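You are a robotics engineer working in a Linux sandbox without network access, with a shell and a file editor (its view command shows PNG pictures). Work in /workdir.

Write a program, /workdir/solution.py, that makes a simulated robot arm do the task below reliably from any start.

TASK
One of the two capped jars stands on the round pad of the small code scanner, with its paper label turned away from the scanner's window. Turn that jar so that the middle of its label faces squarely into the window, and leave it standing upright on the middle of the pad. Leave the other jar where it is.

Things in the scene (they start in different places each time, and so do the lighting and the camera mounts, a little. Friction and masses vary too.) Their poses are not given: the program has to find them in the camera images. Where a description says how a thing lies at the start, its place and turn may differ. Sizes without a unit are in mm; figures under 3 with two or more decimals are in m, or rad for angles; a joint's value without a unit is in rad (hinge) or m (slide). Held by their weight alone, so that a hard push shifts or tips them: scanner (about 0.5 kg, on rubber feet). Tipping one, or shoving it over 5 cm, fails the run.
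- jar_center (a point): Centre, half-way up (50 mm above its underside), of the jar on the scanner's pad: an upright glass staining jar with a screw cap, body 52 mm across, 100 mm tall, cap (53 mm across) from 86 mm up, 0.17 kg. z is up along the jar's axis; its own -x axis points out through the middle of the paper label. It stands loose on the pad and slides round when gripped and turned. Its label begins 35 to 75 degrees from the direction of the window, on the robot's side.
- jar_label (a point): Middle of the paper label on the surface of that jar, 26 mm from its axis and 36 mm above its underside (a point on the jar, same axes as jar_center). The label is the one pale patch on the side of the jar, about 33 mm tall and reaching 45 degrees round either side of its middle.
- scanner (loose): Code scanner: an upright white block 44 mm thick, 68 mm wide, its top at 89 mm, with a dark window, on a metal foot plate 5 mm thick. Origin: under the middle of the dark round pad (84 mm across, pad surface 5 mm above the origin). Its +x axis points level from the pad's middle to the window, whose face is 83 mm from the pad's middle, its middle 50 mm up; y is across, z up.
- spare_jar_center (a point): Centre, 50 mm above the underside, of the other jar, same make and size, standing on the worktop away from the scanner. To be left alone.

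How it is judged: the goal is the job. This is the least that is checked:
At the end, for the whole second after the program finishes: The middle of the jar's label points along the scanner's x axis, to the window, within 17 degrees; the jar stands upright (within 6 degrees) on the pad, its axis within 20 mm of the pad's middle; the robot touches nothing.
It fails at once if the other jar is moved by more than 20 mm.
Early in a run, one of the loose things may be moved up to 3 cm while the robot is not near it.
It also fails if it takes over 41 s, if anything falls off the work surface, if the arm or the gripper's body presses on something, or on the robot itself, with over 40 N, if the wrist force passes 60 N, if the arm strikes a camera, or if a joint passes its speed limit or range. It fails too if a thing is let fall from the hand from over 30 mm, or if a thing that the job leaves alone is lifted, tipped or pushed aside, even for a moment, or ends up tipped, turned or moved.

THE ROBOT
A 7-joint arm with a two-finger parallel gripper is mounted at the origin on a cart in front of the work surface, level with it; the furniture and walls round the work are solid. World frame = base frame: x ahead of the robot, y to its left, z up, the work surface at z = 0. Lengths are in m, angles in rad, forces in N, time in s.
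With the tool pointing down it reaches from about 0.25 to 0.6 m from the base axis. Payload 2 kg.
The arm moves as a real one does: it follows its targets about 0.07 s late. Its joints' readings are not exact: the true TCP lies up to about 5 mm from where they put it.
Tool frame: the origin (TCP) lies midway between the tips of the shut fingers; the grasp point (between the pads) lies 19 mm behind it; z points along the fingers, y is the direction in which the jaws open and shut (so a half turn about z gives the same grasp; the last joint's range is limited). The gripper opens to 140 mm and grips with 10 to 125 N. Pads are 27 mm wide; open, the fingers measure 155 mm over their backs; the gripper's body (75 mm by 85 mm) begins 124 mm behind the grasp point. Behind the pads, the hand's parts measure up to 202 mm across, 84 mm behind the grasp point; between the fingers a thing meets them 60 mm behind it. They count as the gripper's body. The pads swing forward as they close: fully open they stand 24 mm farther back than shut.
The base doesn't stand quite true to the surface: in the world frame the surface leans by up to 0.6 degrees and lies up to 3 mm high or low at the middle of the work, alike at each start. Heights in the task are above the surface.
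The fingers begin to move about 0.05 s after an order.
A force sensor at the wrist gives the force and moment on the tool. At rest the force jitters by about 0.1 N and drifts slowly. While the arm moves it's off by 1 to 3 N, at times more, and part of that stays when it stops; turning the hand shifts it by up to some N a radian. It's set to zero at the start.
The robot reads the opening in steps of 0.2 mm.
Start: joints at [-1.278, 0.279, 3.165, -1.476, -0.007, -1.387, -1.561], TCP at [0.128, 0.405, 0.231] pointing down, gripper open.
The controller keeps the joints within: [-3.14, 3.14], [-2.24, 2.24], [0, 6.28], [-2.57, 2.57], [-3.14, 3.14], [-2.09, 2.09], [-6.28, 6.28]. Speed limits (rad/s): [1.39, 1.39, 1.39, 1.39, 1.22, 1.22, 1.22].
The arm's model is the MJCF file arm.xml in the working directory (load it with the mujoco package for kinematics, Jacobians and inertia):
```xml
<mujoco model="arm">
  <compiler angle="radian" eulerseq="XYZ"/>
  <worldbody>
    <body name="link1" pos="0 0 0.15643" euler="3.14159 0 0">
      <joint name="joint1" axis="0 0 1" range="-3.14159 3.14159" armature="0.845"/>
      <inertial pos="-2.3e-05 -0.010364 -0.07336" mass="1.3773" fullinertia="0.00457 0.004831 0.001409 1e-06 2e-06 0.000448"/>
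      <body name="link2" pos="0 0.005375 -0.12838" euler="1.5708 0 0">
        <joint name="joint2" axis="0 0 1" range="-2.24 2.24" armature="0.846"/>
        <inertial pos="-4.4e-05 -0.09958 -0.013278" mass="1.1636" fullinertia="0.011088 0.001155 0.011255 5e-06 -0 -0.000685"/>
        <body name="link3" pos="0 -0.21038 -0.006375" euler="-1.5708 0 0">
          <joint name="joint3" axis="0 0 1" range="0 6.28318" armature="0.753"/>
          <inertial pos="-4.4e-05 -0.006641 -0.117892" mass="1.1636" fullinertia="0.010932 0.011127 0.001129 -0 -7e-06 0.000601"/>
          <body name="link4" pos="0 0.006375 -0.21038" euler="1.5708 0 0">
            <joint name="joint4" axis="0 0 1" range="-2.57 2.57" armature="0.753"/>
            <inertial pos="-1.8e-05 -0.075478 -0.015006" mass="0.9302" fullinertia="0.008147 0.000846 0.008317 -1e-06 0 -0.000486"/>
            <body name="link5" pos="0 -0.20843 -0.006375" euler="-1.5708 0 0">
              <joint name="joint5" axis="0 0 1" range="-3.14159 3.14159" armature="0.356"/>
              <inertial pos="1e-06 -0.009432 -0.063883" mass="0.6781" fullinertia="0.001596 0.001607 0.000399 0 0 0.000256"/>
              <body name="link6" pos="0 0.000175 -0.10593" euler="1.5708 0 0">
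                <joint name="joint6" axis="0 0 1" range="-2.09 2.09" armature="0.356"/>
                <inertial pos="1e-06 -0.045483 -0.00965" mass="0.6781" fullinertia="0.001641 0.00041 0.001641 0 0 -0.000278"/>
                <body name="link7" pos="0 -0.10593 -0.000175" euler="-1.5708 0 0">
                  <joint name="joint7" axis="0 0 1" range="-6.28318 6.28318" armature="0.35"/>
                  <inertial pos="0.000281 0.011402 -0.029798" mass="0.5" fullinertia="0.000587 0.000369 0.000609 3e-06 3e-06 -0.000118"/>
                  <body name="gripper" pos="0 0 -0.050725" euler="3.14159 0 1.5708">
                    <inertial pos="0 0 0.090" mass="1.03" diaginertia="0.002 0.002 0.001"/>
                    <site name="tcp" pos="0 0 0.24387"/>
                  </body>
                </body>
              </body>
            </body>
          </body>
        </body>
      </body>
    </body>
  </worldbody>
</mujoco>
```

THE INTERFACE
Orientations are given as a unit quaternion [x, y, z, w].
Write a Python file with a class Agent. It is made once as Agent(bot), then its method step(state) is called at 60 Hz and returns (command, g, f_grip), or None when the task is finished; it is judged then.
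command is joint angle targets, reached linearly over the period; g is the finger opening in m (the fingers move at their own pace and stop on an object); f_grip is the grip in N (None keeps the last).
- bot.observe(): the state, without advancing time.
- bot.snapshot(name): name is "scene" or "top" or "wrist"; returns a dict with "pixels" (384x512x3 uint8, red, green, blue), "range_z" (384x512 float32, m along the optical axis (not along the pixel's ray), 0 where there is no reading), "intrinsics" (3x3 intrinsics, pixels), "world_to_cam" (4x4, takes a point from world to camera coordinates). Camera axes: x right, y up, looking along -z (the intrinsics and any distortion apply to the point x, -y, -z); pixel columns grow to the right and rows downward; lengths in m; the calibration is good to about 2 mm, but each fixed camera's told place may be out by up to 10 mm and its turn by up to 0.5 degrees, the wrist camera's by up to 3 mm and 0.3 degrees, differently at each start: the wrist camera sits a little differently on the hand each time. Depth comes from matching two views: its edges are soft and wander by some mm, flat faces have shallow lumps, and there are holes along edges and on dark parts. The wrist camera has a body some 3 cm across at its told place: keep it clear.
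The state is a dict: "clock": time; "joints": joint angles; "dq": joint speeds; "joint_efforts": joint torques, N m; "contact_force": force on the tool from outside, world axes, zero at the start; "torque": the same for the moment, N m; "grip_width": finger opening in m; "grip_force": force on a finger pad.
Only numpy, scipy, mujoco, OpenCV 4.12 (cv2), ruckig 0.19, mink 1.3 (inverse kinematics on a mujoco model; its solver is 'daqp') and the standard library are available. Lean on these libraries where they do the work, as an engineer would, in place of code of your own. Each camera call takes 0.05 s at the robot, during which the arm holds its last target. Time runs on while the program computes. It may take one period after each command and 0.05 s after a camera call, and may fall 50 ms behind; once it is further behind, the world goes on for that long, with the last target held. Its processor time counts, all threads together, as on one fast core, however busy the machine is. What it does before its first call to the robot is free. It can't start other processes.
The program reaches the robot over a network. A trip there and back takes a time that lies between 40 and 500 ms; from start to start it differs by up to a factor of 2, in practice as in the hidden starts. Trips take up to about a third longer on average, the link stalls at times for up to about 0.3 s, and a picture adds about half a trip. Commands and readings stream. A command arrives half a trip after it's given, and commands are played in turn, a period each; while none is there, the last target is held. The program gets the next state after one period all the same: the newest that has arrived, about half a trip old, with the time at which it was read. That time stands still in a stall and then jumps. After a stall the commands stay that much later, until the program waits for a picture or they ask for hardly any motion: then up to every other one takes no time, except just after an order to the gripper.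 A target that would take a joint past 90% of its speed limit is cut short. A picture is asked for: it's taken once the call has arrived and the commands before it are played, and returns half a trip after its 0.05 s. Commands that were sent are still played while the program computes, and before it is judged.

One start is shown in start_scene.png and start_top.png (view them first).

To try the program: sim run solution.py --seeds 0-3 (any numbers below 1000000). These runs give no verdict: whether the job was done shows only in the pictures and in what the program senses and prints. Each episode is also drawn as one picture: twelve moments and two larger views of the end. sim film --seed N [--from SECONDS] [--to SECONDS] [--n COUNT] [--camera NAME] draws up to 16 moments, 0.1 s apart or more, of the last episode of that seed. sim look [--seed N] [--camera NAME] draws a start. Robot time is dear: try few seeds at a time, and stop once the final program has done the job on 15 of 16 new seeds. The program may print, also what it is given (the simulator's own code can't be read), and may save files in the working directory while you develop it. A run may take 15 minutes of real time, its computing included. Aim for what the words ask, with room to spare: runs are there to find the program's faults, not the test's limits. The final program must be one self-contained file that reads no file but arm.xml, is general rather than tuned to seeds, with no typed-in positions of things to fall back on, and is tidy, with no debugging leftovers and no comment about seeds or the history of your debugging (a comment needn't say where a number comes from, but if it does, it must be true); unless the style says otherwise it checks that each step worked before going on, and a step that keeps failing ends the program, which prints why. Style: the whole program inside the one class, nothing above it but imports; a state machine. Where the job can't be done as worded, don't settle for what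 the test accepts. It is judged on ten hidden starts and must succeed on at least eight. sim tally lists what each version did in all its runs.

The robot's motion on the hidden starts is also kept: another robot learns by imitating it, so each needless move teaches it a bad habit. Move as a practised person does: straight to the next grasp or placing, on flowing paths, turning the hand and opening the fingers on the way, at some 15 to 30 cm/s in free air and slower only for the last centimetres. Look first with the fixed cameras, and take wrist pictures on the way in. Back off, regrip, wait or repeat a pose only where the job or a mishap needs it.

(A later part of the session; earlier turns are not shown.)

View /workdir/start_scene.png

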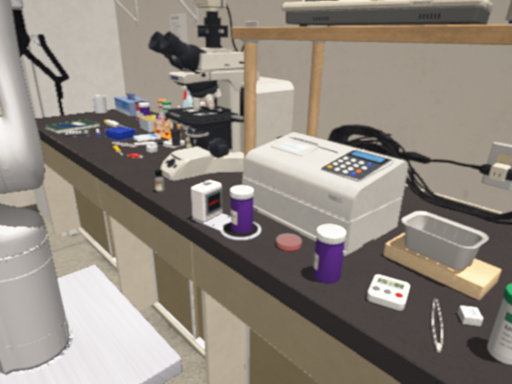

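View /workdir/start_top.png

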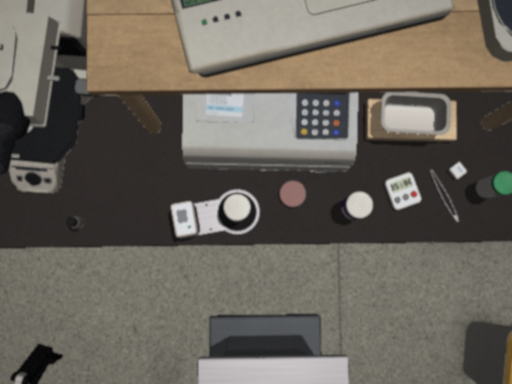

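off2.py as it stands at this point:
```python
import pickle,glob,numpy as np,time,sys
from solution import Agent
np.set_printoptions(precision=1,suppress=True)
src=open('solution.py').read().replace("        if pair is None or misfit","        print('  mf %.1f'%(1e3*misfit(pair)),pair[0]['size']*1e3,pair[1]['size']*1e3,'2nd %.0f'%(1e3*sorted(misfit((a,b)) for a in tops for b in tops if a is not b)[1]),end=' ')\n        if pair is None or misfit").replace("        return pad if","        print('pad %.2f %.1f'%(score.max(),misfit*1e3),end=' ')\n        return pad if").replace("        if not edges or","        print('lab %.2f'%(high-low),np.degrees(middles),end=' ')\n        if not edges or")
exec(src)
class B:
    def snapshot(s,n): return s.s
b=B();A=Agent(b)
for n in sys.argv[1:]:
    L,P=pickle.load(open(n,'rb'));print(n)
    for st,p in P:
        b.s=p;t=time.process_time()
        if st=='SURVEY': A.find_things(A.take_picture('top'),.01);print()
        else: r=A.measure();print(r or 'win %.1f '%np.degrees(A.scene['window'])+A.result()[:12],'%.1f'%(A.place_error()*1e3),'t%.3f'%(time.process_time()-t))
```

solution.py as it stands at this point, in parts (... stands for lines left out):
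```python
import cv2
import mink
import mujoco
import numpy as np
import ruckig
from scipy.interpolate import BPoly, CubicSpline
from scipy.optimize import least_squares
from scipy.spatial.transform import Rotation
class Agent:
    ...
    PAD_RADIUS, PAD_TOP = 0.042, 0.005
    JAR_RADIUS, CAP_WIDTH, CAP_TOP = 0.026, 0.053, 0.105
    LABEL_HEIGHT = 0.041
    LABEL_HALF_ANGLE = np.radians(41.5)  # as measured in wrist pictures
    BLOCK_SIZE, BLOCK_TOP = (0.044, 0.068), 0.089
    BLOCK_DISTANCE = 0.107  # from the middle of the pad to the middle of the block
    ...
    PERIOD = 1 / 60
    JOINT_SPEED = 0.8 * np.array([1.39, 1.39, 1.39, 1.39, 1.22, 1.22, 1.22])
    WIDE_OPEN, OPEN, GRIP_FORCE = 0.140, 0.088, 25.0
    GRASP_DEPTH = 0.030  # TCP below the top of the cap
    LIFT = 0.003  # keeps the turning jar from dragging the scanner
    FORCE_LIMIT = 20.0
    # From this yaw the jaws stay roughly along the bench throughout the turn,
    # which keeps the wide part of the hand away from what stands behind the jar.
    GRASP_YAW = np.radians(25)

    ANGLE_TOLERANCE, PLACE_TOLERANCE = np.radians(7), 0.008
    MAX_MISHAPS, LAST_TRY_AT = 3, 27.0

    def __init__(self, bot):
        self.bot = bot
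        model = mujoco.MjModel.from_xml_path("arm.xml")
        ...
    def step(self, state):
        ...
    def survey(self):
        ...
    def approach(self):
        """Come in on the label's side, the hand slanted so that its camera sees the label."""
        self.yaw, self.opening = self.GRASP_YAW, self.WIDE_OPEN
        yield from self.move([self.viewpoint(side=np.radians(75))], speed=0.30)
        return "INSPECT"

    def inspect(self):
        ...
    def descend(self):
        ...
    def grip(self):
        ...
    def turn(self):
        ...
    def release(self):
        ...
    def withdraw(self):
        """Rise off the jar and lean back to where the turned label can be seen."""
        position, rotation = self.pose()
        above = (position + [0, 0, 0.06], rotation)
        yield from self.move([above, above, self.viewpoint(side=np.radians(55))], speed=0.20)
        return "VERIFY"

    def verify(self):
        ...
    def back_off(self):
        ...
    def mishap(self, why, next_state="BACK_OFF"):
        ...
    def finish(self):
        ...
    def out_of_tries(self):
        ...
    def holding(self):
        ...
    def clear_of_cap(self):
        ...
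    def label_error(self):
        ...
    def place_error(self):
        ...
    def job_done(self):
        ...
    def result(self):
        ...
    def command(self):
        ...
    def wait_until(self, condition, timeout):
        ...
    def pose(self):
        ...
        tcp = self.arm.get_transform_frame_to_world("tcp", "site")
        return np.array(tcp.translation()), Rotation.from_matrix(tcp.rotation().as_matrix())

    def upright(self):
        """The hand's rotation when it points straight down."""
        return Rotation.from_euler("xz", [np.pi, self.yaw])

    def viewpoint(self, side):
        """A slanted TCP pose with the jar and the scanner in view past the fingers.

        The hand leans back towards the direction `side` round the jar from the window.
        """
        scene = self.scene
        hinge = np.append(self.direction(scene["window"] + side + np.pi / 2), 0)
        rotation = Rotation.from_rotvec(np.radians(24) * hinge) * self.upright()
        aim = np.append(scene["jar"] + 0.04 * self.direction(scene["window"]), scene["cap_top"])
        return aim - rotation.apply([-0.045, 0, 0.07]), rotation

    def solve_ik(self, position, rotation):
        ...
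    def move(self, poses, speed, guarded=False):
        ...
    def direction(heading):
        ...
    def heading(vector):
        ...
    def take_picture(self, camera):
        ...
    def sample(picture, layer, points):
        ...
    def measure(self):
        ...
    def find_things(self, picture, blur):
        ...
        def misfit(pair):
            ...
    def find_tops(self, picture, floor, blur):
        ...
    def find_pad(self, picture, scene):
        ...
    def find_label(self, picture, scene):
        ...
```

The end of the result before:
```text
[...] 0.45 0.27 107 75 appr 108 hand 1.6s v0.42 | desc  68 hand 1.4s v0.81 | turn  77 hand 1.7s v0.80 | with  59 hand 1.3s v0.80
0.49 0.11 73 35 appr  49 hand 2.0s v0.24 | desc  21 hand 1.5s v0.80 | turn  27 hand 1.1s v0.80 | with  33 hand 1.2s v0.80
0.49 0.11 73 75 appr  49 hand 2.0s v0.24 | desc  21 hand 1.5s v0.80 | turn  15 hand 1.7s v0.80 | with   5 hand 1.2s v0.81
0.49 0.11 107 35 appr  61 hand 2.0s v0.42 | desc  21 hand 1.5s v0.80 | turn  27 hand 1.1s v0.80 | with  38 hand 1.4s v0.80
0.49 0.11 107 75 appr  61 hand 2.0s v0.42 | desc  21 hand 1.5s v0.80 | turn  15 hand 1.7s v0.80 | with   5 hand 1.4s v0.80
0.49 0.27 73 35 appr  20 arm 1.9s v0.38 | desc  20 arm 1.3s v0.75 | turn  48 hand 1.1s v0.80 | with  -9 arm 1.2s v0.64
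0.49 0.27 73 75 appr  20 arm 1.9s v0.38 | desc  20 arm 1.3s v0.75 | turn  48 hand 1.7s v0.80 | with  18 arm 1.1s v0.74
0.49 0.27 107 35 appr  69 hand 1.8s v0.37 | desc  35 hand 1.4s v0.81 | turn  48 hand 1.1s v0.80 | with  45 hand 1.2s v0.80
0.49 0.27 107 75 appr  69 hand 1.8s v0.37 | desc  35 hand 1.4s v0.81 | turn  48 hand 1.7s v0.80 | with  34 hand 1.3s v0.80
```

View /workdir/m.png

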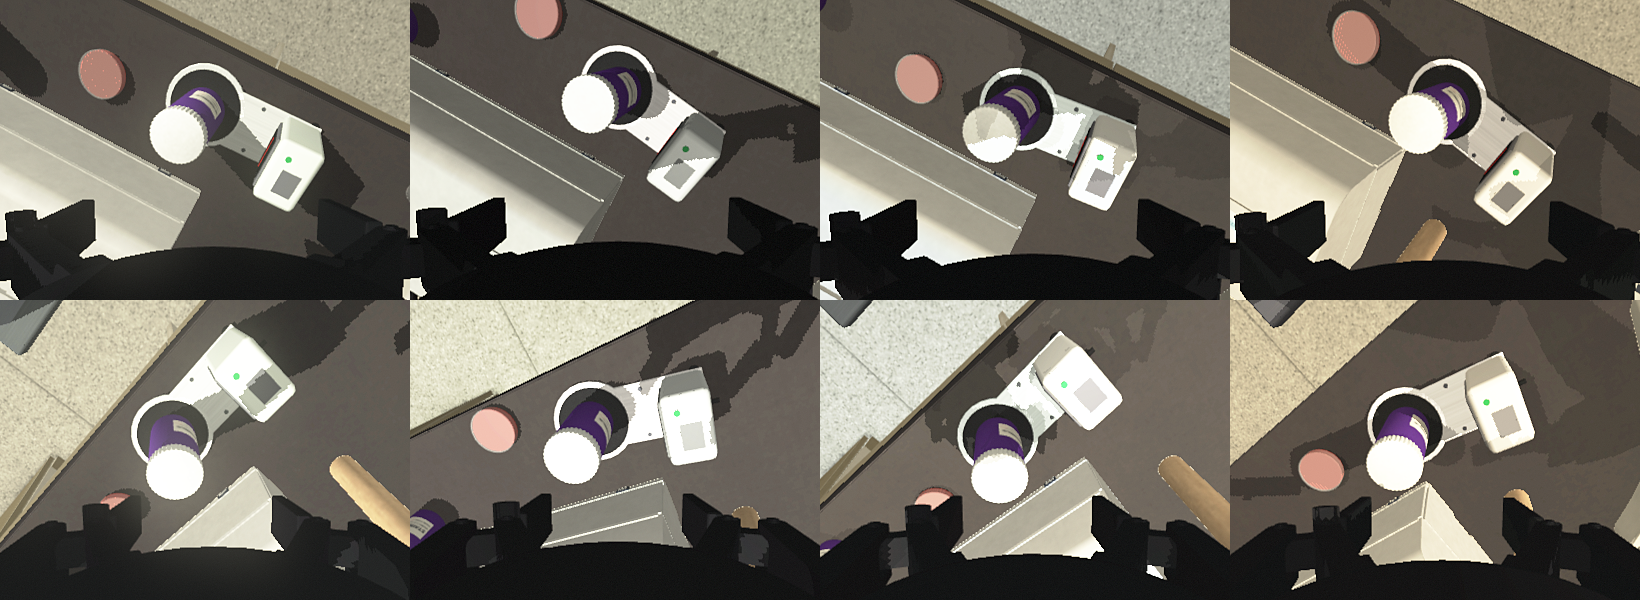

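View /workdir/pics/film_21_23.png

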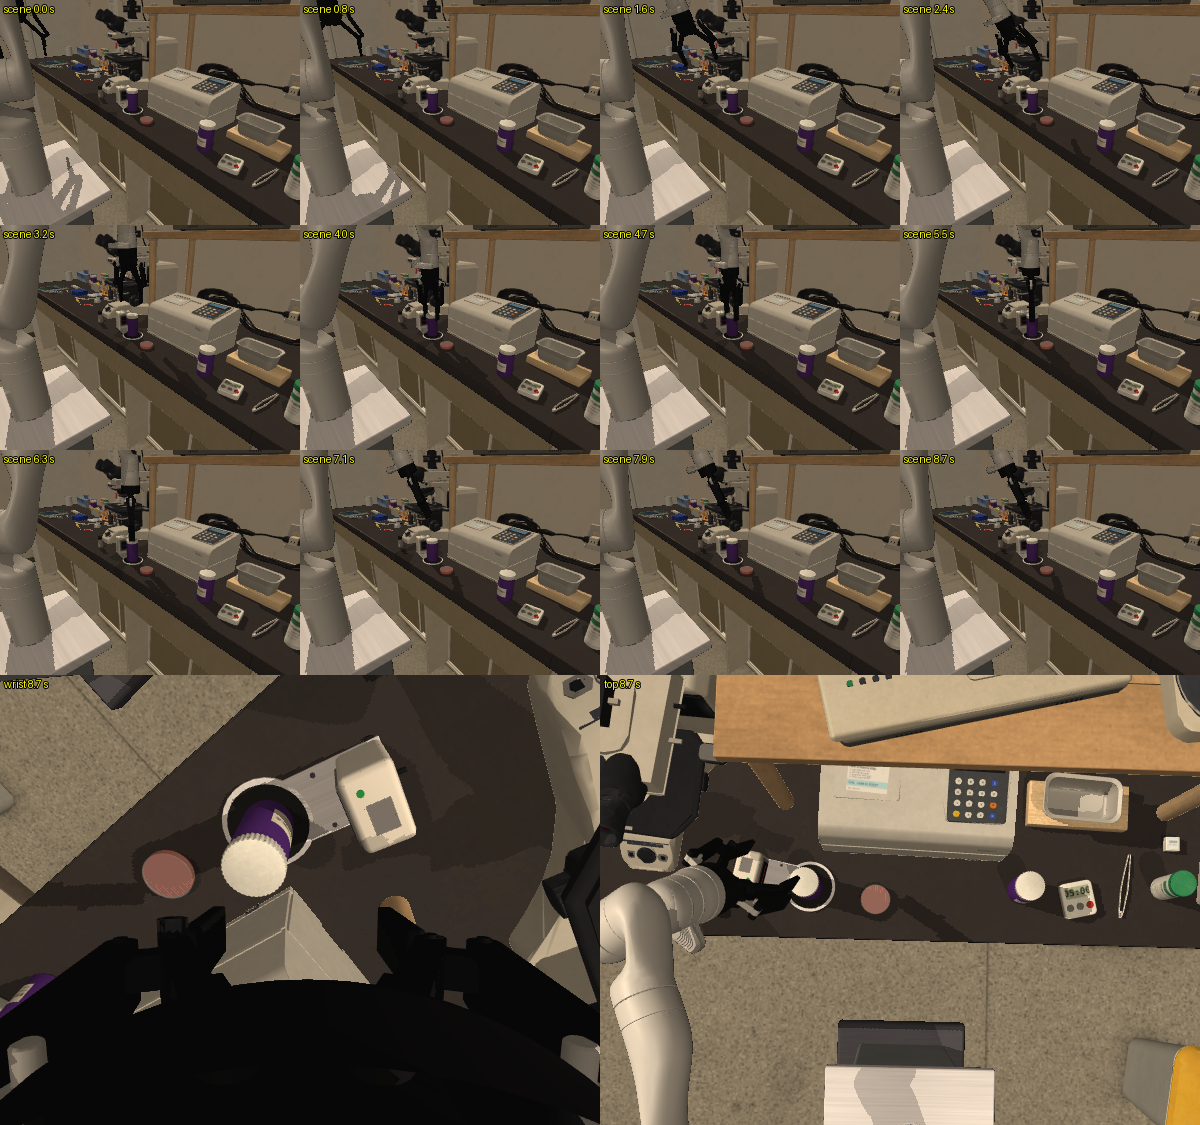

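```bash
cd /workdir; python - <<'E'
s=open('solution.py').read()
s=s.replace('self.viewpoint(side=np.radians(75))','self.viewpoint()').replace('self.viewpoint(side=np.radians(55))','self.viewpoint()')
s=s.replace('def viewpoint(self, side)','def viewpoint(self)')
s=s.replace('The hand leans back towards the direction `side` round the jar from the window.','The hand leans back to the robot\'s side, from where an edge of the label shows\n        both before and after the turn.')
s=s.replace('scene["window"] + side + np.pi / 2','scene["window"] + self.LEAN_SIDE + np.pi / 2').replace('np.radians(24) * hinge','self.LEAN * hinge')
s=s.replace('''    GRASP_YAW = np.radians(25)
''','''    GRASP_YAW = np.radians(28)
    # For pictures the hand leans this far, to this side of the jar, counted from the window.
    LEAN, LEAN_SIDE = np.radians(23), np.radians(85)
''')
open('solution.py','w').write(s)
E
python clr.py | grep ^0.49;  cat solution.py wrap.txt > dev.py; sim run dev.py --seeds 7,8,13,24 | tee o.txt | grep -vE 'GRIP|RELEASE|WITHDRAW|drawn';  python off2.py $(grep pkl o.txt)
cat > mon.py <<'E'
import cv2,numpy as np,sys,pickle
D=[pickle.load(open(f,'rb'))[1] for f in sys.argv[1:]]
cv2.imwrite('m.png',np.hstack([np.vstack([p['pixels'][:300,50:460,::-1] for s,p in (d[1],d[-1])]) for d in D]))
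E
python mon.py $(grep pkl o.txt)
```

View /workdir/m.png

```text
0.49 0.11 73 35 appr  47 hand 2.0s v0.29 | desc  18 hand 1.4s v0.81 | turn  25 hand 1.1s v0.80 | with  40 hand 1.3s v0.80
0.49 0.11 73 75 appr  47 hand 2.0s v0.29 | desc  18 hand 1.4s v0.81 | turn  17 hand 1.7s v0.80 | with   7 hand 1.2s v0.80
0.49 0.11 107 35 appr  55 hand 2.0s v0.41 | desc  18 hand 1.5s v0.80 | turn  25 hand 1.1s v0.80 | with  41 hand 1.3s v0.81
0.49 0.11 107 75 appr  55 hand 2.0s v0.41 | desc  18 hand 1.5s v0.80 | turn  17 hand 1.7s v0.80 | with   7 hand 1.4s v0.81
0.49 0.27 73 35 appr  35 arm 1.9s v0.29 | desc  33 hand 1.3s v0.78 | turn  47 hand 1.1s v0.80 | with  25 hand 1.2s v0.71
0.49 0.27 73 75 appr  35 arm 1.9s v0.29 | desc  33 hand 1.3s v0.78 | turn  47 hand 1.7s v0.80 | with  33 hand 1.2s v0.80
0.49 0.27 107 35 appr  73 hand 1.8s v0.40 | desc  33 hand 1.5s v0.80 | turn  47 hand 1.1s v0.80 | with  48 hand 1.3s v0.81
0.49 0.27 107 75 appr  73 hand 1.8s v0.40 | desc  33 hand 1.5s v0.80 | turn  47 hand 1.7s v0.80 | with  33 hand 1.4s v0.82
seed 7: ran (8.67 s)
  peaks (forces smoothed over 0.04 s; joint_speed as a share of its limit): {'wrist_N': 3.52, 'joint_speed': 0.81}
  printed:
    0.00 APPROACH w140.1 g0.0 [0. 0. 0.] {'floor': -1.5, 'jar': [457.4, 264.0], 'cap_top': 98.7, 'block': [473.2, 369.9], 'window': 81.5}
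    1.93 DESCEND w140.1 g0.0 [ 1.5 -0.4 -1.8] {'floor': -3.8, 'jar': [456.4, 267.9], 'cap_top': 101.3, 'block': [475.7, 374.4], 'window': 82.1, 'pad': [460.9, 267.9], 'label': 148.0}
    4.02 TURN w51.7 g26.0 [-1.  -1.   6.3] 
    Done: label +0.1 degrees from the window, jar 2.1 mm from the middle of the pad
    7.04 DONE w88.0 g0.0 [-3.9 -2.   1.1] {'floor': -3.2, 'jar': [459.5, 267.7], 'cap_top': 101.8, 'block': [474.9, 373.3], 'window': 82.6, 'pad': [461.0, 266.2], 'label': 82.6}
    data/r1900.pkl
seed 8: ran (8.57 s)
  peaks (forces smoothed over 0.04 s; joint_speed as a share of its limit): {'wrist_N': 2.18, 'joint_speed': 0.8}
  printed:
    0.00 APPROACH w140.1 g0.0 [0. 0. 0.] {'floor': 4.9, 'jar': [459.8, 247.4], 'cap_top': 107.4, 'block': [443.0, 348.2], 'window': 99.5}
    1.87 DESCEND w140.1 g0.0 [-1.7  3.7 -2.2] {'floor': -3.4, 'jar': [461.7, 256.4], 'cap_top': 101.6, 'block': [444.0, 358.1], 'window': 99.8, 'pad': [462.2, 253.4], 'label': 148.1}
    4.01 TURN w51.7 g25.1 [-1.7  3.7  1.1] 
    Done: label -1.7 degrees from the window, jar 1.8 mm from the middle of the pad
    6.88 DONE w88.0 g0.0 [-3.5  5.4 -0.2] {'floor': -3.0, 'jar': [461.9, 252.8], 'cap_top': 102.1, 'block': [444.5, 357.3], 'window': 99.8, 'pad': [462.9, 251.3], 'label': 101.5}
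    data/r1903.pkl
seed 13: ran (8.38 s)
  peaks (forces smoothed over 0.04 s; joint_speed as a share of its limit): {'wrist_N': 2.38, 'joint_speed': 0.8}
  printed:
    0.00 APPROACH w140.1 g0.0 [0. 0. 0.] {'floor': 4.4, 'jar': [462.3, 246.7], 'cap_top': 106.7, 'block': [481.5, 356.2], 'window': 80.1}
    2.00 DESCEND w140.1 g0.0 [ 1.9 -0.7 -2.6] {'floor': -5.9, 'jar': [454.5, 247.9], 'cap_top': 99.7, 'block': [471.9, 356.7], 'window': 83.1, 'pad': [459.0, 249.4], 'label': 116.6}
    4.08 TURN w51.7 g26.4 [-0.5  3.1  4.8] 
    Done: label -2.0 degrees from the window, jar 2.2 mm from the middle of the pad
    6.67 DONE w88.0 g0.0 [ 0.5  2.7 -1.2] {'floor': -4.9, 'jar': [458.7, 250.8], 'cap_top': 100.7, 'block': [474.2, 356.6], 'window': 82.8, 'pad': [460.7, 249.8], 'label': 84.8}
    data/r1904.pkl
seed 24: ran (8.54 s)
  peaks (forces smoothed over 0.04 s; joint_speed as a share of its limit): {'wrist_N': 2.03, 'joint_speed': 0.8}
  printed:
    0.00 APPROACH w140.1 g0.0 [0. 0. 0.] {'floor': -6.0, 'jar': [462.7, 187.4], 'cap_top': 97.2, 'block': [461.7, 291.8], 'window': 90.6}
    2.02 DESCEND w140.1 g0.0 [ 2.6  0.8 -0.9] {'floor': -5.8, 'jar': [471.0, 173.5], 'cap_top': 99.3, 'block': [470.3, 280.0], 'window': 91.2, 'pad': [472.5, 172.0], 'label': 128.1}
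    4.17 TURN w51.9 g26.6 [-1.3  2.6  5.9] 
    Done: label -1.7 degrees from the window, jar 1.0 mm from the middle of the pad
    6.78 DONE w88.0 g0.0 [-0.1  1.9 -0.8] {'floor': -6.2, 'jar': [472.5, 172.5], 'cap_top': 99.1, 'block': [469.8, 280.9], 'window': 90.9, 'pad': [471.5, 172.5], 'label': 92.6}
    data/r1907.pkl
4 run
data/r1900.pkl
  mf 14.6 [41.6 47.5] [45.  63.4] 2nd 33 
  mf 4.6 [49.6 51. ] [42.8 66.1] 2nd 33 pad 0.26 0.5 lab 0.75 [148. 148.] win 82.1 label -66.0  4.5 t0.052
  mf 5.4 [49.8 51.1] [41.6 65. ] 2nd 33 pad 0.27 0.9 lab 0.72 [82.6] win 82.6 label +0.1 d 2.1 t0.047
data/r1903.pkl
  mf 14.3 [44.5 48.3] [45.1 58.5] 2nd 32 
  mf 5.2 [50.2 52.1] [41.9 64.8] 2nd 33 pad 0.25 0.7 lab 0.78 [148.1] win 99.8 label -48.3  3.0 t0.056
  mf 4.9 [49.2 51.6] [42.9 65.5] 2nd 33 pad 0.27 0.6 lab 0.76 [101.5] win 99.8 label -1.7 d 1.8 t0.056
data/r1904.pkl
  mf 13.5 [43.4 46.6] [44.4 61.9] 2nd 33 
  mf 5.0 [50.5 51.4] [41.9 65. ] 2nd 33 pad 0.21 1.1 lab 0.48 [116.6] win 83.1 label -33.5  4.7 t0.058
  mf 4.7 [49.3 52.1] [42.5 65.7] 2nd 33 pad 0.22 0.6 lab 0.54 [84.8] win 82.8 label -2.0 d 2.2 t0.060
data/r1907.pkl
  mf 14.6 [39.5 51.2] [43.3 63.3] 2nd 32 
  mf 4.4 [50.1 52.3] [42.6 65.2] 2nd 33 pad 0.26 1.0 lab 0.71 [128.1] win 91.2 label -36.9  2.1 t0.040
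  mf 4.5 [49.7 52.4] [42. 66.] 2nd 33 pad 0.26 1.4 lab 0.71 [92.6] win 90.9 label -1.7 d 1.0 t0.051
```

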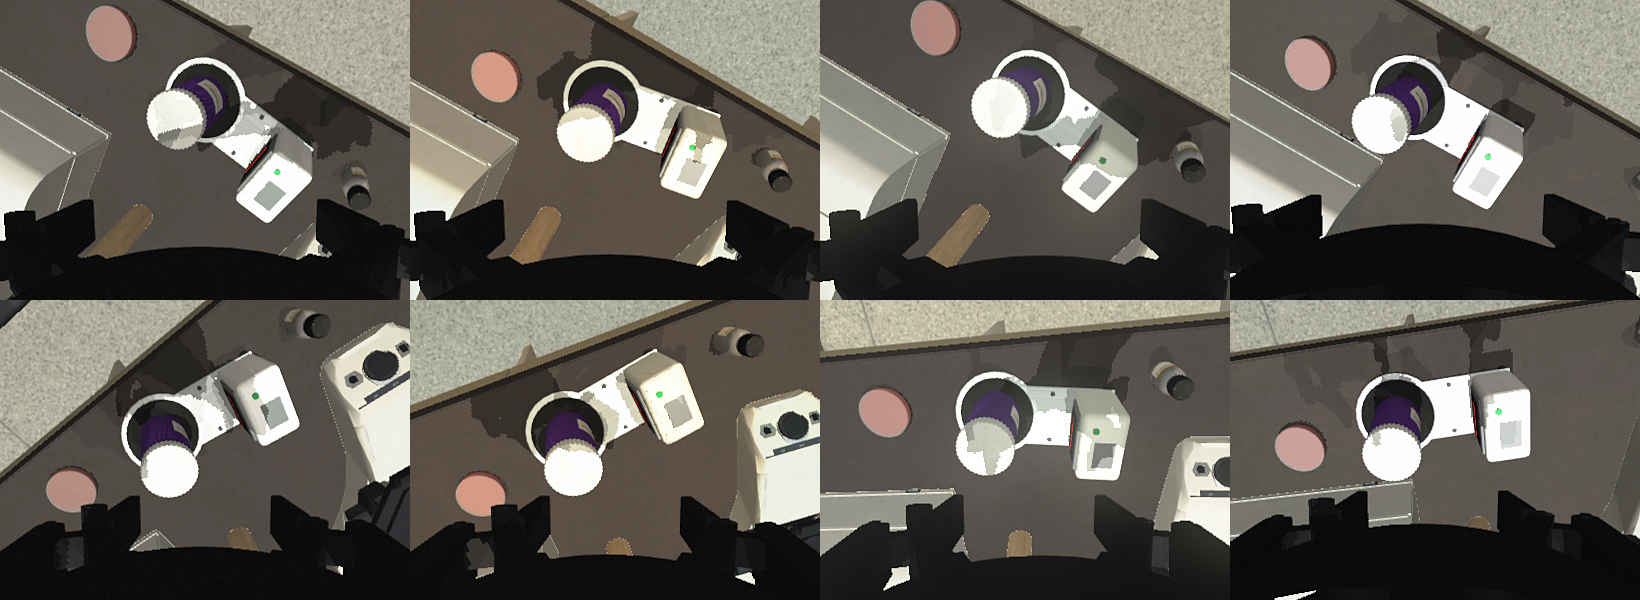

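```bash
cd /workdir; cat > fa.txt <<'E'
B2=Agent
class Agent(B2):
    def survey(s):
        r=super().survey()
        if not s.mishaps: s.scene['jar']=s.scene['jar']-.03*s.direction(np.radians(45))
        return r
E
cat > fb.txt <<'E'
B2=Agent
class Agent(B2):
    def holding(s): return bool(s.mishaps) and super().holding()
    def inspect(s):
        r=super().inspect()
        if len(s.mishaps)==1: s.scene['label']+=np.radians(12)
        return r
E
cat solution.py wrap.txt fa.txt > deva.py; cat solution.py wrap.txt fb.txt > devb.py; sim run deva.py --seeds 23,24 | cut -c1-220; sim run devb.py --seeds 21 | cut -c1-220
```

```text
seed 23: ran (8.69 s)
  peaks (forces smoothed over 0.04 s; joint_speed as a share of its limit): {'wrist_N': 2.37, 'joint_speed': 0.8}
  printed:
    0.00 APPROACH w140.1 g0.0 [0. 0. 0.] {'floor': -3.0, 'jar': [467.1, 174.2], 'cap_top': 100.8, 'block': [507.6, 298.9], 'window': 79.4}
    2.02 DESCEND w140.1 g0.0 [ 0.5 -4.9  1.5] {'floor': -0.9, 'jar': [486.2, 207.9], 'cap_top': 103.5, 'block': [506.7, 309.3], 'window': 79.2, 'pad': [486.7, 204.4], 'label': 140.6}
    3.64 GRIP w88.0 g0.0 [-0.7 -3.7 -0.6] 
    3.96 TURN w51.7 g25.7 [-0.7 -2.6  1.3] 
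    5.45 RELEASE w51.7 g25.7 [-4.8 -5.9  0.8] 
    5.69 WITHDRAW w61.6 g0.0 [-4.8 -5.6  0.1] 
    Done: label -0.3 degrees from the window, jar 3.6 mm from the middle of the pad
    6.90 DONE w88.0 g0.0 [-4.6 -5.3  1. ] {'floor': -0.2, 'jar': [485.4, 204.7], 'cap_top': 104.5, 'block': [507.7, 307.0], 'window': 79.1, 'pad': [487.4, 201.7], 'label': 79.4}
    data/r2008.pkl
seed 24: ran (8.54 s)
  peaks (forces smoothed over 0.04 s; joint_speed as a share of its limit): {'wrist_N': 2.23, 'joint_speed': 0.8}
  printed:
    0.00 APPROACH w140.1 g0.0 [0. 0. 0.] {'floor': -6.0, 'jar': [441.5, 166.2], 'cap_top': 97.2, 'block': [461.7, 291.8], 'window': 90.6}
    1.98 DESCEND w140.1 g0.0 [ 0.9  0.4 -1. ] {'floor': -5.2, 'jar': [471.0, 172.7], 'cap_top': 99.5, 'block': [470.5, 279.1], 'window': 91.4, 'pad': [473.0, 171.7], 'label': 127.9}
    3.78 GRIP w88.0 g0.0 [ 0.8  1.6 -1.2] 
    4.17 TURN w51.9 g26.7 [-1.   2.   5.1] 
    5.28 RELEASE w51.9 g25.9 [ 1.5  1.9 -0.1] 
    5.53 WITHDRAW w61.8 g0.0 [ 1.5  1.7 -0.2] 
    Done: label -2.1 degrees from the window, jar 2.2 mm from the middle of the pad
    6.78 DONE w88.0 g0.0 [-0.1  1.9 -0.8] {'floor': -6.2, 'jar': [473.5, 173.4], 'cap_top': 99.1, 'block': [469.8, 281.1], 'window': 90.9, 'pad': [471.5, 172.4], 'label': 93.0}
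    data/r2010.pkl
seed 23 drawn, picture: /workdir/pics/film_27_23.png
seed 24 drawn, picture: /workdir/pics/film_27_24.png
2 run
seed 21: ran (21.02 s)
  peaks (forces smoothed over 0.04 s; joint_speed as a share of its limit): {'wrist_N': 3.49, 'joint_speed': 0.8}
  printed:
    0.00 APPROACH w140.1 g0.0 [0. 0. 0.] {'floor': 10.7, 'jar': [467.2, 136.0], 'cap_top': 115.7, 'block': [485.2, 237.0], 'window': 79.9}
    2.08 DESCEND w140.1 g0.0 [ 1.8 -1.7  0.7] {'floor': -3.6, 'jar': [456.9, 131.9], 'cap_top': 101.5, 'block': [475.9, 233.9], 'window': 80.9, 'pad': [458.9, 127.9], 'label': 130.0}
    3.95 GRIP w88.0 g0.0 [-1.2 -0.3  0. ] 
    GRIP: the fingers did not close on the cap
    5.97 BACK_OFF w51.7 g25.6 [ 0.3 -1.2  0.6] 
    7.83 APPROACH w88.0 g0.0 [-0.3 -1.   0.7] {'floor': 10.9, 'jar': [465.5, 136.1], 'cap_top': 115.5, 'block': [485.3, 238.1], 'window': 79.0}
    9.41 DESCEND w139.9 g0.0 [ 2.2 -0.6 -1. ] {'floor': -3.8, 'jar': [456.3, 132.5], 'cap_top': 101.3, 'block': [475.2, 233.9], 'window': 80.9, 'pad': [458.3, 128.0], 'label': 142.0}
    11.14 GRIP w88.0 g0.0 [ 0.1 -1.1 -1.2] 
    11.68 TURN w51.7 g26.3 [-0.2 -2.5  6. ] 
    13.18 RELEASE w51.7 g25.4 [-0.5 -2.  -2.1] 
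    13.56 WITHDRAW w61.8 g0.0 [-0.5 -1.8  0.2] 
    VERIFY: label +9.9 degrees from the window, jar 3.5 mm from the middle of the pad
    14.89 DESCEND w88.0 g0.0 [-1.3 -0.   1.2] {'floor': -3.0, 'jar': [456.9, 127.4], 'cap_top': 102.4, 'block': [476.5, 234.1], 'window': 81.4, 'pad': [460.4, 127.4], 'label': 71.5}
    16.71 GRIP w88.0 g0.0 [-0.9 -2.9 -0.9] 
    17.07 TURN w51.7 g25.0 [-0.4 -1.5  2.1] 
    17.84 RELEASE w51.7 g25.1 [-0.7 -2.  -2. ] 
    18.11 WITHDRAW w63.7 g0.0 [-0.6 -1.9  0.1] 
    Done: label +0.9 degrees from the window, jar 0.5 mm from the middle of the pad
    19.42 DONE w88.0 g0.0 [ 0.5 -1.9  0.1] {'floor': -3.0, 'jar': [460.0, 127.3], 'cap_top': 102.3, 'block': [476.6, 233.9], 'window': 81.4, 'pad': [460.5, 127.3], 'label': 80.5}
    data/r2044.pkl
seed 21 drawn, picture: /workdir/pics/film_28_21.png
1 run
```

```bash
cd /workdir; sim run solution.py --seeds 100-107 | grep -v 'printed:'
```

```text
seed 100: ran (9.17 s)
  peaks (forces smoothed over 0.04 s; joint_speed as a share of its limit): {'wrist_N': 2.13, 'joint_speed': 0.81}
    Done: label -0.6 degrees from the window, jar 4.0 mm from the middle of the pad
seed 101: ran (8.86 s)
  peaks (forces smoothed over 0.04 s; joint_speed as a share of its limit): {'wrist_N': 2.85, 'joint_speed': 0.81}
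    Done: label -1.7 degrees from the window, jar 1.8 mm from the middle of the pad
seed 102: ran (9.08 s)
  peaks (forces smoothed over 0.04 s; joint_speed as a share of its limit): {'wrist_N': 3.09, 'joint_speed': 0.8}
    Done: label -0.3 degrees from the window, jar 2.5 mm from the middle of the pad
seed 103: ran (9.42 s)
  peaks (forces smoothed over 0.04 s; joint_speed as a share of its limit): {'wrist_N': 3.97, 'joint_speed': 0.8}
    Done: label -1.4 degrees from the window, jar 3.2 mm from the middle of the pad
seed 104: ran (8.28 s)
  peaks (forces smoothed over 0.04 s; joint_speed as a share of its limit): {'wrist_N': 2.25, 'joint_speed': 0.8}
    Done: label -1.0 degrees from the window, jar 2.5 mm from the middle of the pad
seed 105: ran (8.54 s)
  peaks (forces smoothed over 0.04 s; joint_speed as a share of its limit): {'wrist_N': 2.87, 'joint_speed': 0.8}
    Done: label +1.0 degrees from the window, jar 3.0 mm from the middle of the pad
seed 106: ran (9.11 s)
  peaks (forces smoothed over 0.04 s; joint_speed as a share of its limit): {'wrist_N': 3.98, 'joint_speed': 0.8}
    Done: label +0.7 degrees from the window, jar 1.8 mm from the middle of the pad
seed 107: ran (9.47 s)
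  peaks (forces smoothed over 0.04 s; joint_speed as a share of its limit): {'wrist_N': 3.19, 'joint_speed': 0.8}
    Done: label -2.1 degrees from the window, jar 1.0 mm from the middle of the pad
seed 100 drawn, picture: /workdir/pics/film_36_100.png
seed 101 drawn, picture: /workdir/pics/film_36_101.png
seed 102 drawn, picture: /workdir/pics/film_36_102.png
seed 103 drawn, picture: /workdir/pics/film_36_103.png
seed 104 drawn, picture: /workdir/pics/film_36_104.png
seed 105 drawn, picture: /workdir/pics/film_36_105.png
seed 106 drawn, picture: /workdir/pics/film_36_106.png
seed 107 drawn, picture: /workdir/pics/film_36_107.png
8 run
```

```bash
cd /workdir; sim run solution.py --seeds 108-115 | grep -vE 'printed:|drawn'; python -c "
import cv2,numpy as np,glob
I=[cv2.imread(glob.glob(f'pics/film_*_{s}.png')[0]) for s in range(100,116)]
T=[np.hstack([cv2.resize(i[0:225,0:300][50:170,100:250],(225,180)),cv2.resize(i[450:675,900:1200][50:170,100:250],(225,180))]) for i in I]
W=[cv2.resize(i[695:965,130:505],(450,324)) for i in I]
C=[np.vstack([w,t]) for w,t in zip(W,T)]
cv2.imwrite('m.png',np.vstack([np.hstack(C[i:i+4]) for i in range(0,16,4)]))"; sim tally | tail -20
```

View /workdir/m.png

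```text
seed 108: ran (8.73 s)
  peaks (forces smoothed over 0.04 s; joint_speed as a share of its limit): {'wrist_N': 3.61, 'joint_speed': 0.8}
    Done: label -1.2 degrees from the window, jar 2.5 mm from the middle of the pad
seed 109: ran (8.67 s)
  peaks (forces smoothed over 0.04 s; joint_speed as a share of its limit): {'wrist_N': 2.18, 'joint_speed': 0.8}
    Done: label -2.0 degrees from the window, jar 3.5 mm from the middle of the pad
seed 110: ran (8.91 s)
  peaks (forces smoothed over 0.04 s; joint_speed as a share of its limit): {'wrist_N': 3.01, 'joint_speed': 0.8}
    Done: label -1.1 degrees from the window, jar 2.5 mm from the middle of the pad
seed 111: ran (8.93 s)
  peaks (forces smoothed over 0.04 s; joint_speed as a share of its limit): {'wrist_N': 2.67, 'joint_speed': 0.8}
    Done: label -0.5 degrees from the window, jar 2.1 mm from the middle of the pad
seed 112: ran (8.29 s)
  peaks (forces smoothed over 0.04 s; joint_speed as a share of its limit): {'wrist_N': 2.16, 'joint_speed': 0.8}
    Done: label +0.5 degrees from the window, jar 3.0 mm from the middle of the pad
seed 113: ran (8.6 s)
  peaks (forces smoothed over 0.04 s; joint_speed as a share of its limit): {'wrist_N': 3.86, 'joint_speed': 0.81}
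    Done: label +0.8 degrees from the window, jar 2.9 mm from the middle of the pad
seed 114: ran (8.75 s)
  peaks (forces smoothed over 0.04 s; joint_speed as a share of its limit): {'wrist_N': 2.82, 'joint_speed': 0.8}
    Done: label -1.3 degrees from the window, jar 2.1 mm from the middle of the pad
seed 115: ran (8.8 s)
  peaks (forces smoothed over 0.04 s; joint_speed as a share of its limit): {'wrist_N': 3.54, 'joint_speed': 0.8}
    Done: label -3.1 degrees from the window, jar 1.1 mm from the middle of the pad
8 run
version 1, probe.py: 4 runs, on seeds 0-3; peak wrist force 0 N, highest fall 0 mm, largest shift of a thing to be left alone 0 mm
version 2, probe2.py: 4 runs, on seeds 0-3; peak wrist force 1 N, highest fall 0 mm, largest shift of a thing to be left alone 0 mm
version 3, dev.py: 4 runs, on seeds 0-3; peak wrist force 3 N, highest fall 0 mm, largest shift of a thing to be left alone 0 mm
version 4, dev2.py: 3 runs, on seeds 0-2; peak wrist force 3 N, highest fall 0 mm, largest shift of a thing to be left alone 0 mm
version 5, dev2.py: 2 runs, on seeds 0-1; peak wrist force 2 N, highest fall 0 mm, largest shift of a thing to be left alone 0 mm
version 6, dev.py: 4 runs, on seeds 20-23; peak wrist force 3 N, highest fall 0 mm, largest shift of a thing to be left alone 0 mm
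version 7, dev.py: 4 runs, on seeds 7-8,13,24; peak wrist force 4 N, highest fall 0 mm, largest shift of a thing to be left alone 0 mm
version 8, deva.py: 2 runs, on seeds 23-24; peak wrist force 2 N, highest fall 0 mm, largest shift of a thing to be left alone 0 mm
version 9, devb.py: 1 runs, on seeds 21; peak wrist force 4 N, highest fall 0 mm, largest shift of a thing to be left alone 0 mm
version 10, solution.py as it stands: 16 runs, on seeds 100-115; peak wrist force 4 N, highest fall 0 mm, largest shift of a thing to be left alone 0 mm
```

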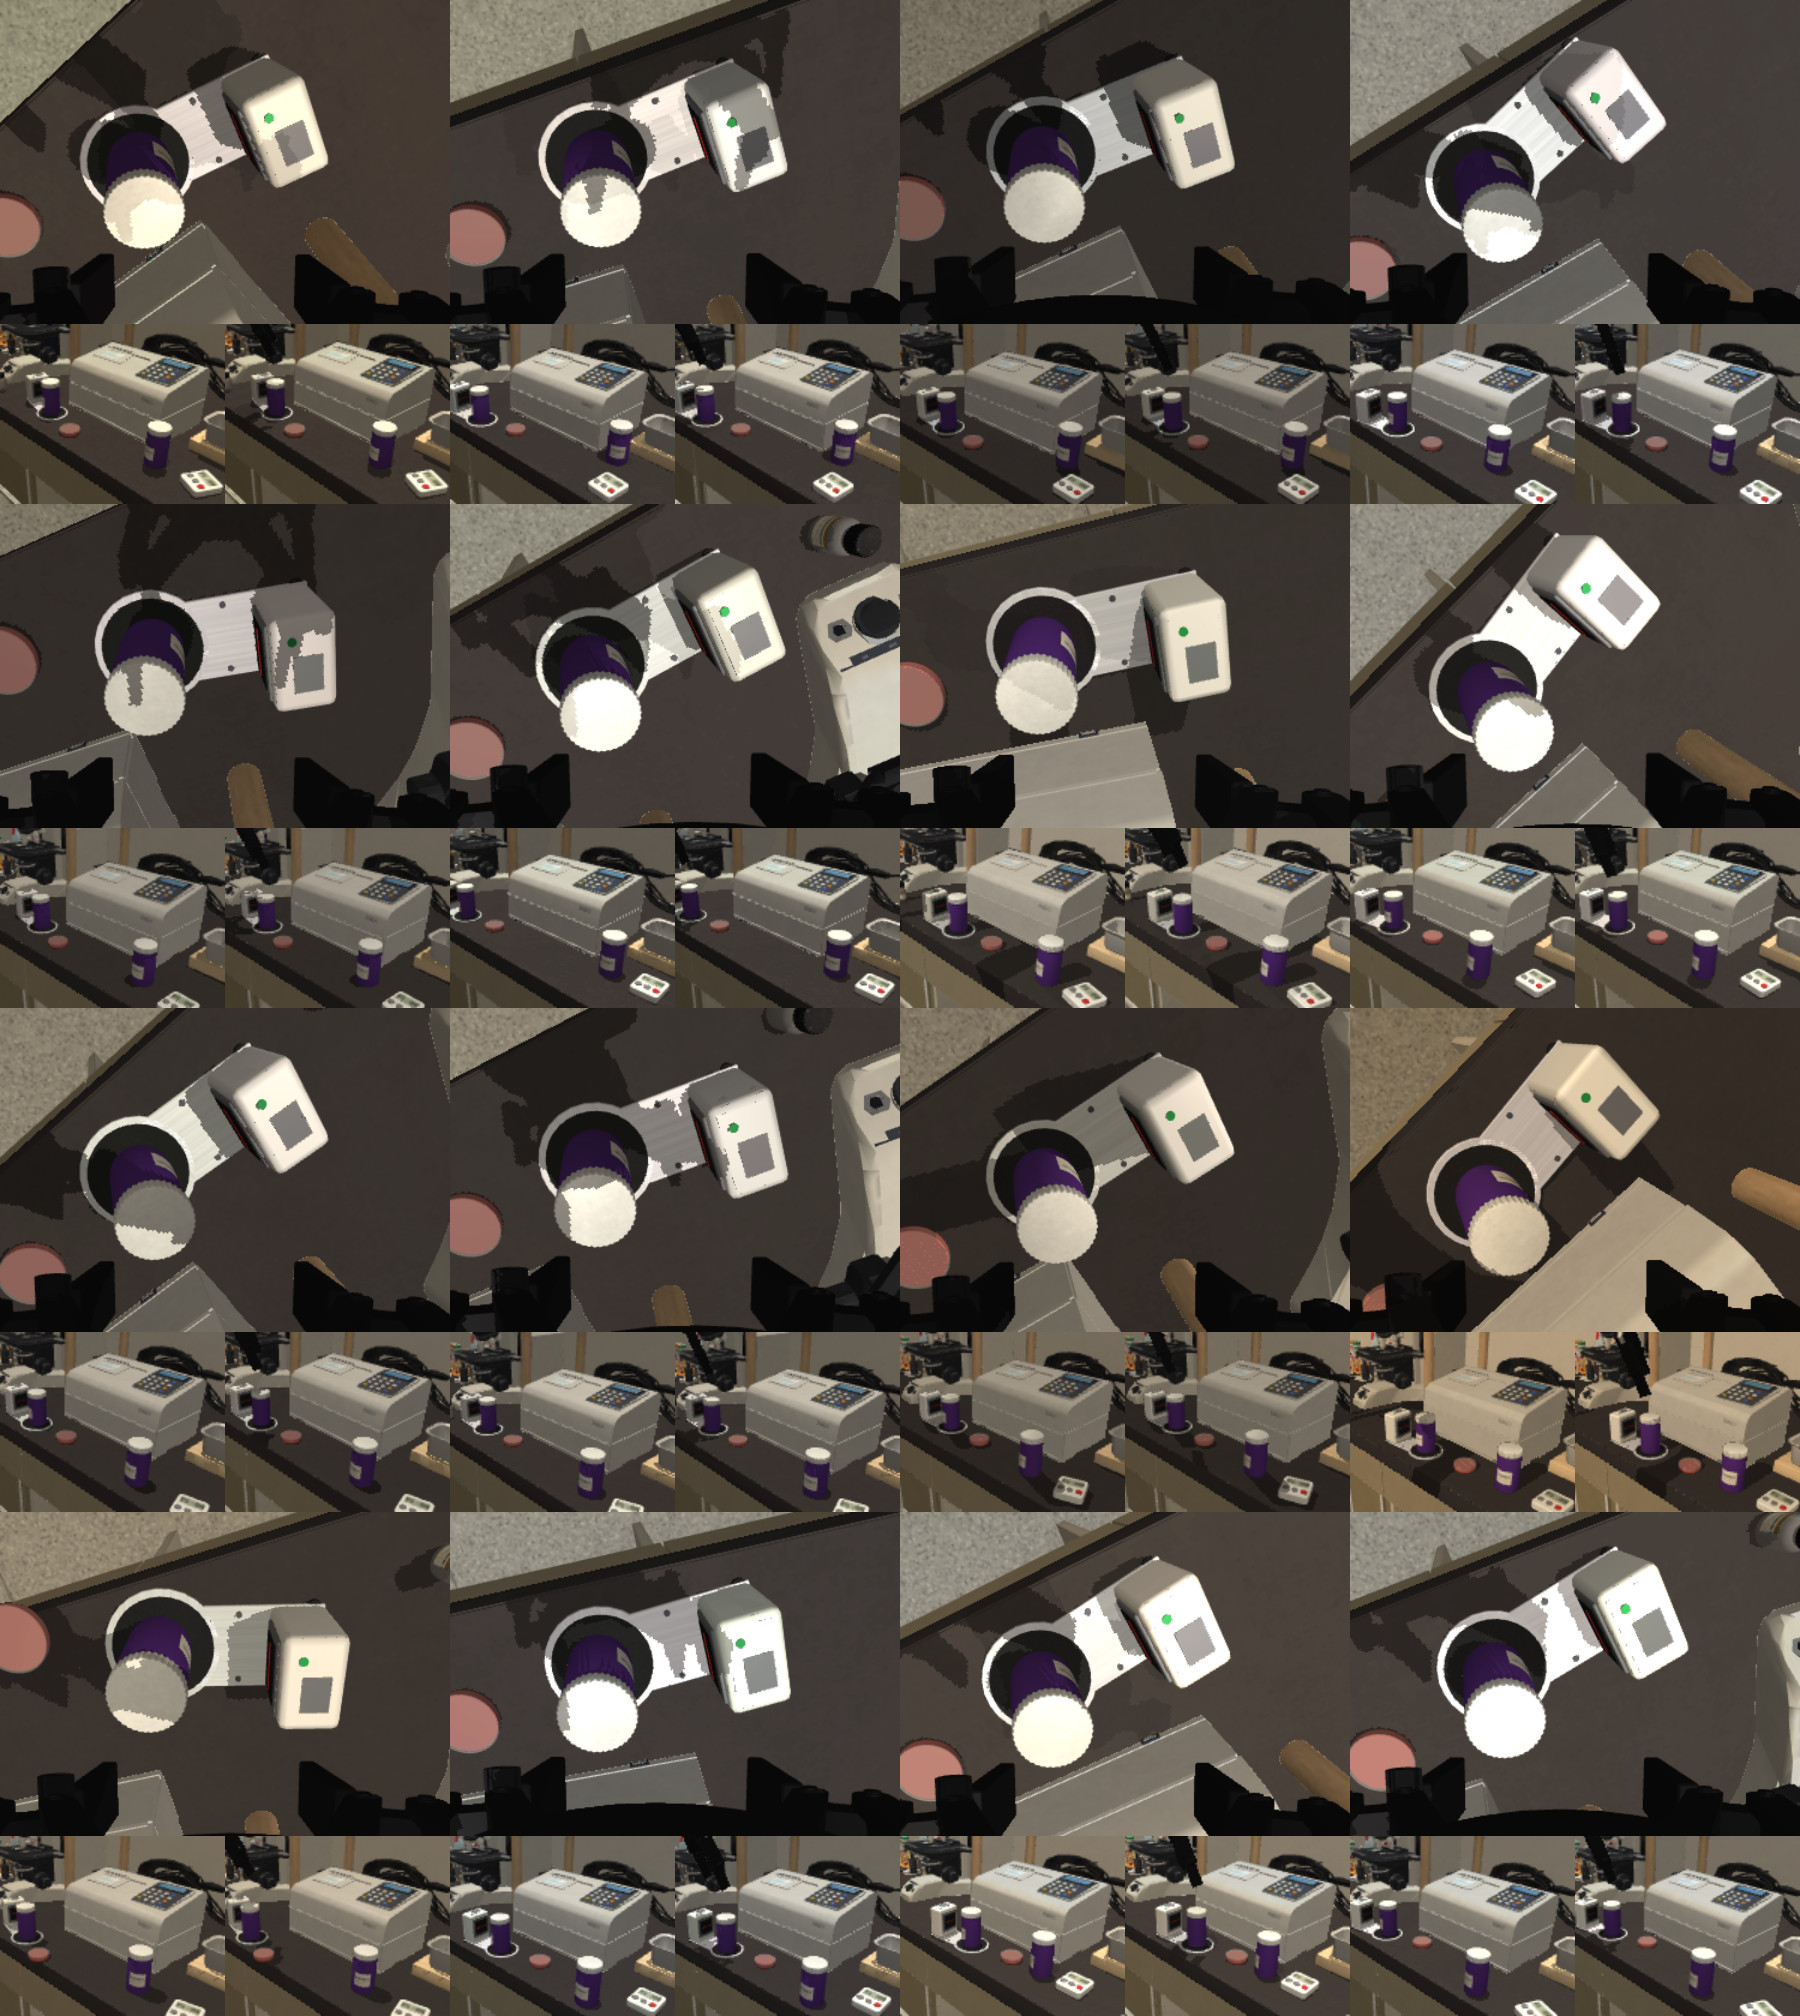

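```bash
cd /workdir; rm -rf data __pycache__ probe*.py dev*.py v.py v2.py v3.py off*.py un.py lg.py fg.py gr.py cp.py cal.py clr.py mon.py *.txt m.png m2.png; ls; grep -nE 'print|seed|dbg|open\(' solution.py; sim tally | tail -1
```

```text
arm.xml
pics
solution.py
start_scene.png
start_top.png
80:            print("Giving up:", self.mishaps[-1])
169:        print(f"{self.state}: {why}")
174:        print("Done:", self.result())
version 10, solution.py as it stands: 16 runs, on seeds 100-115; peak wrist force 4 N, highest fall 0 mm, largest shift of a thing to be left alone 0 mm
```

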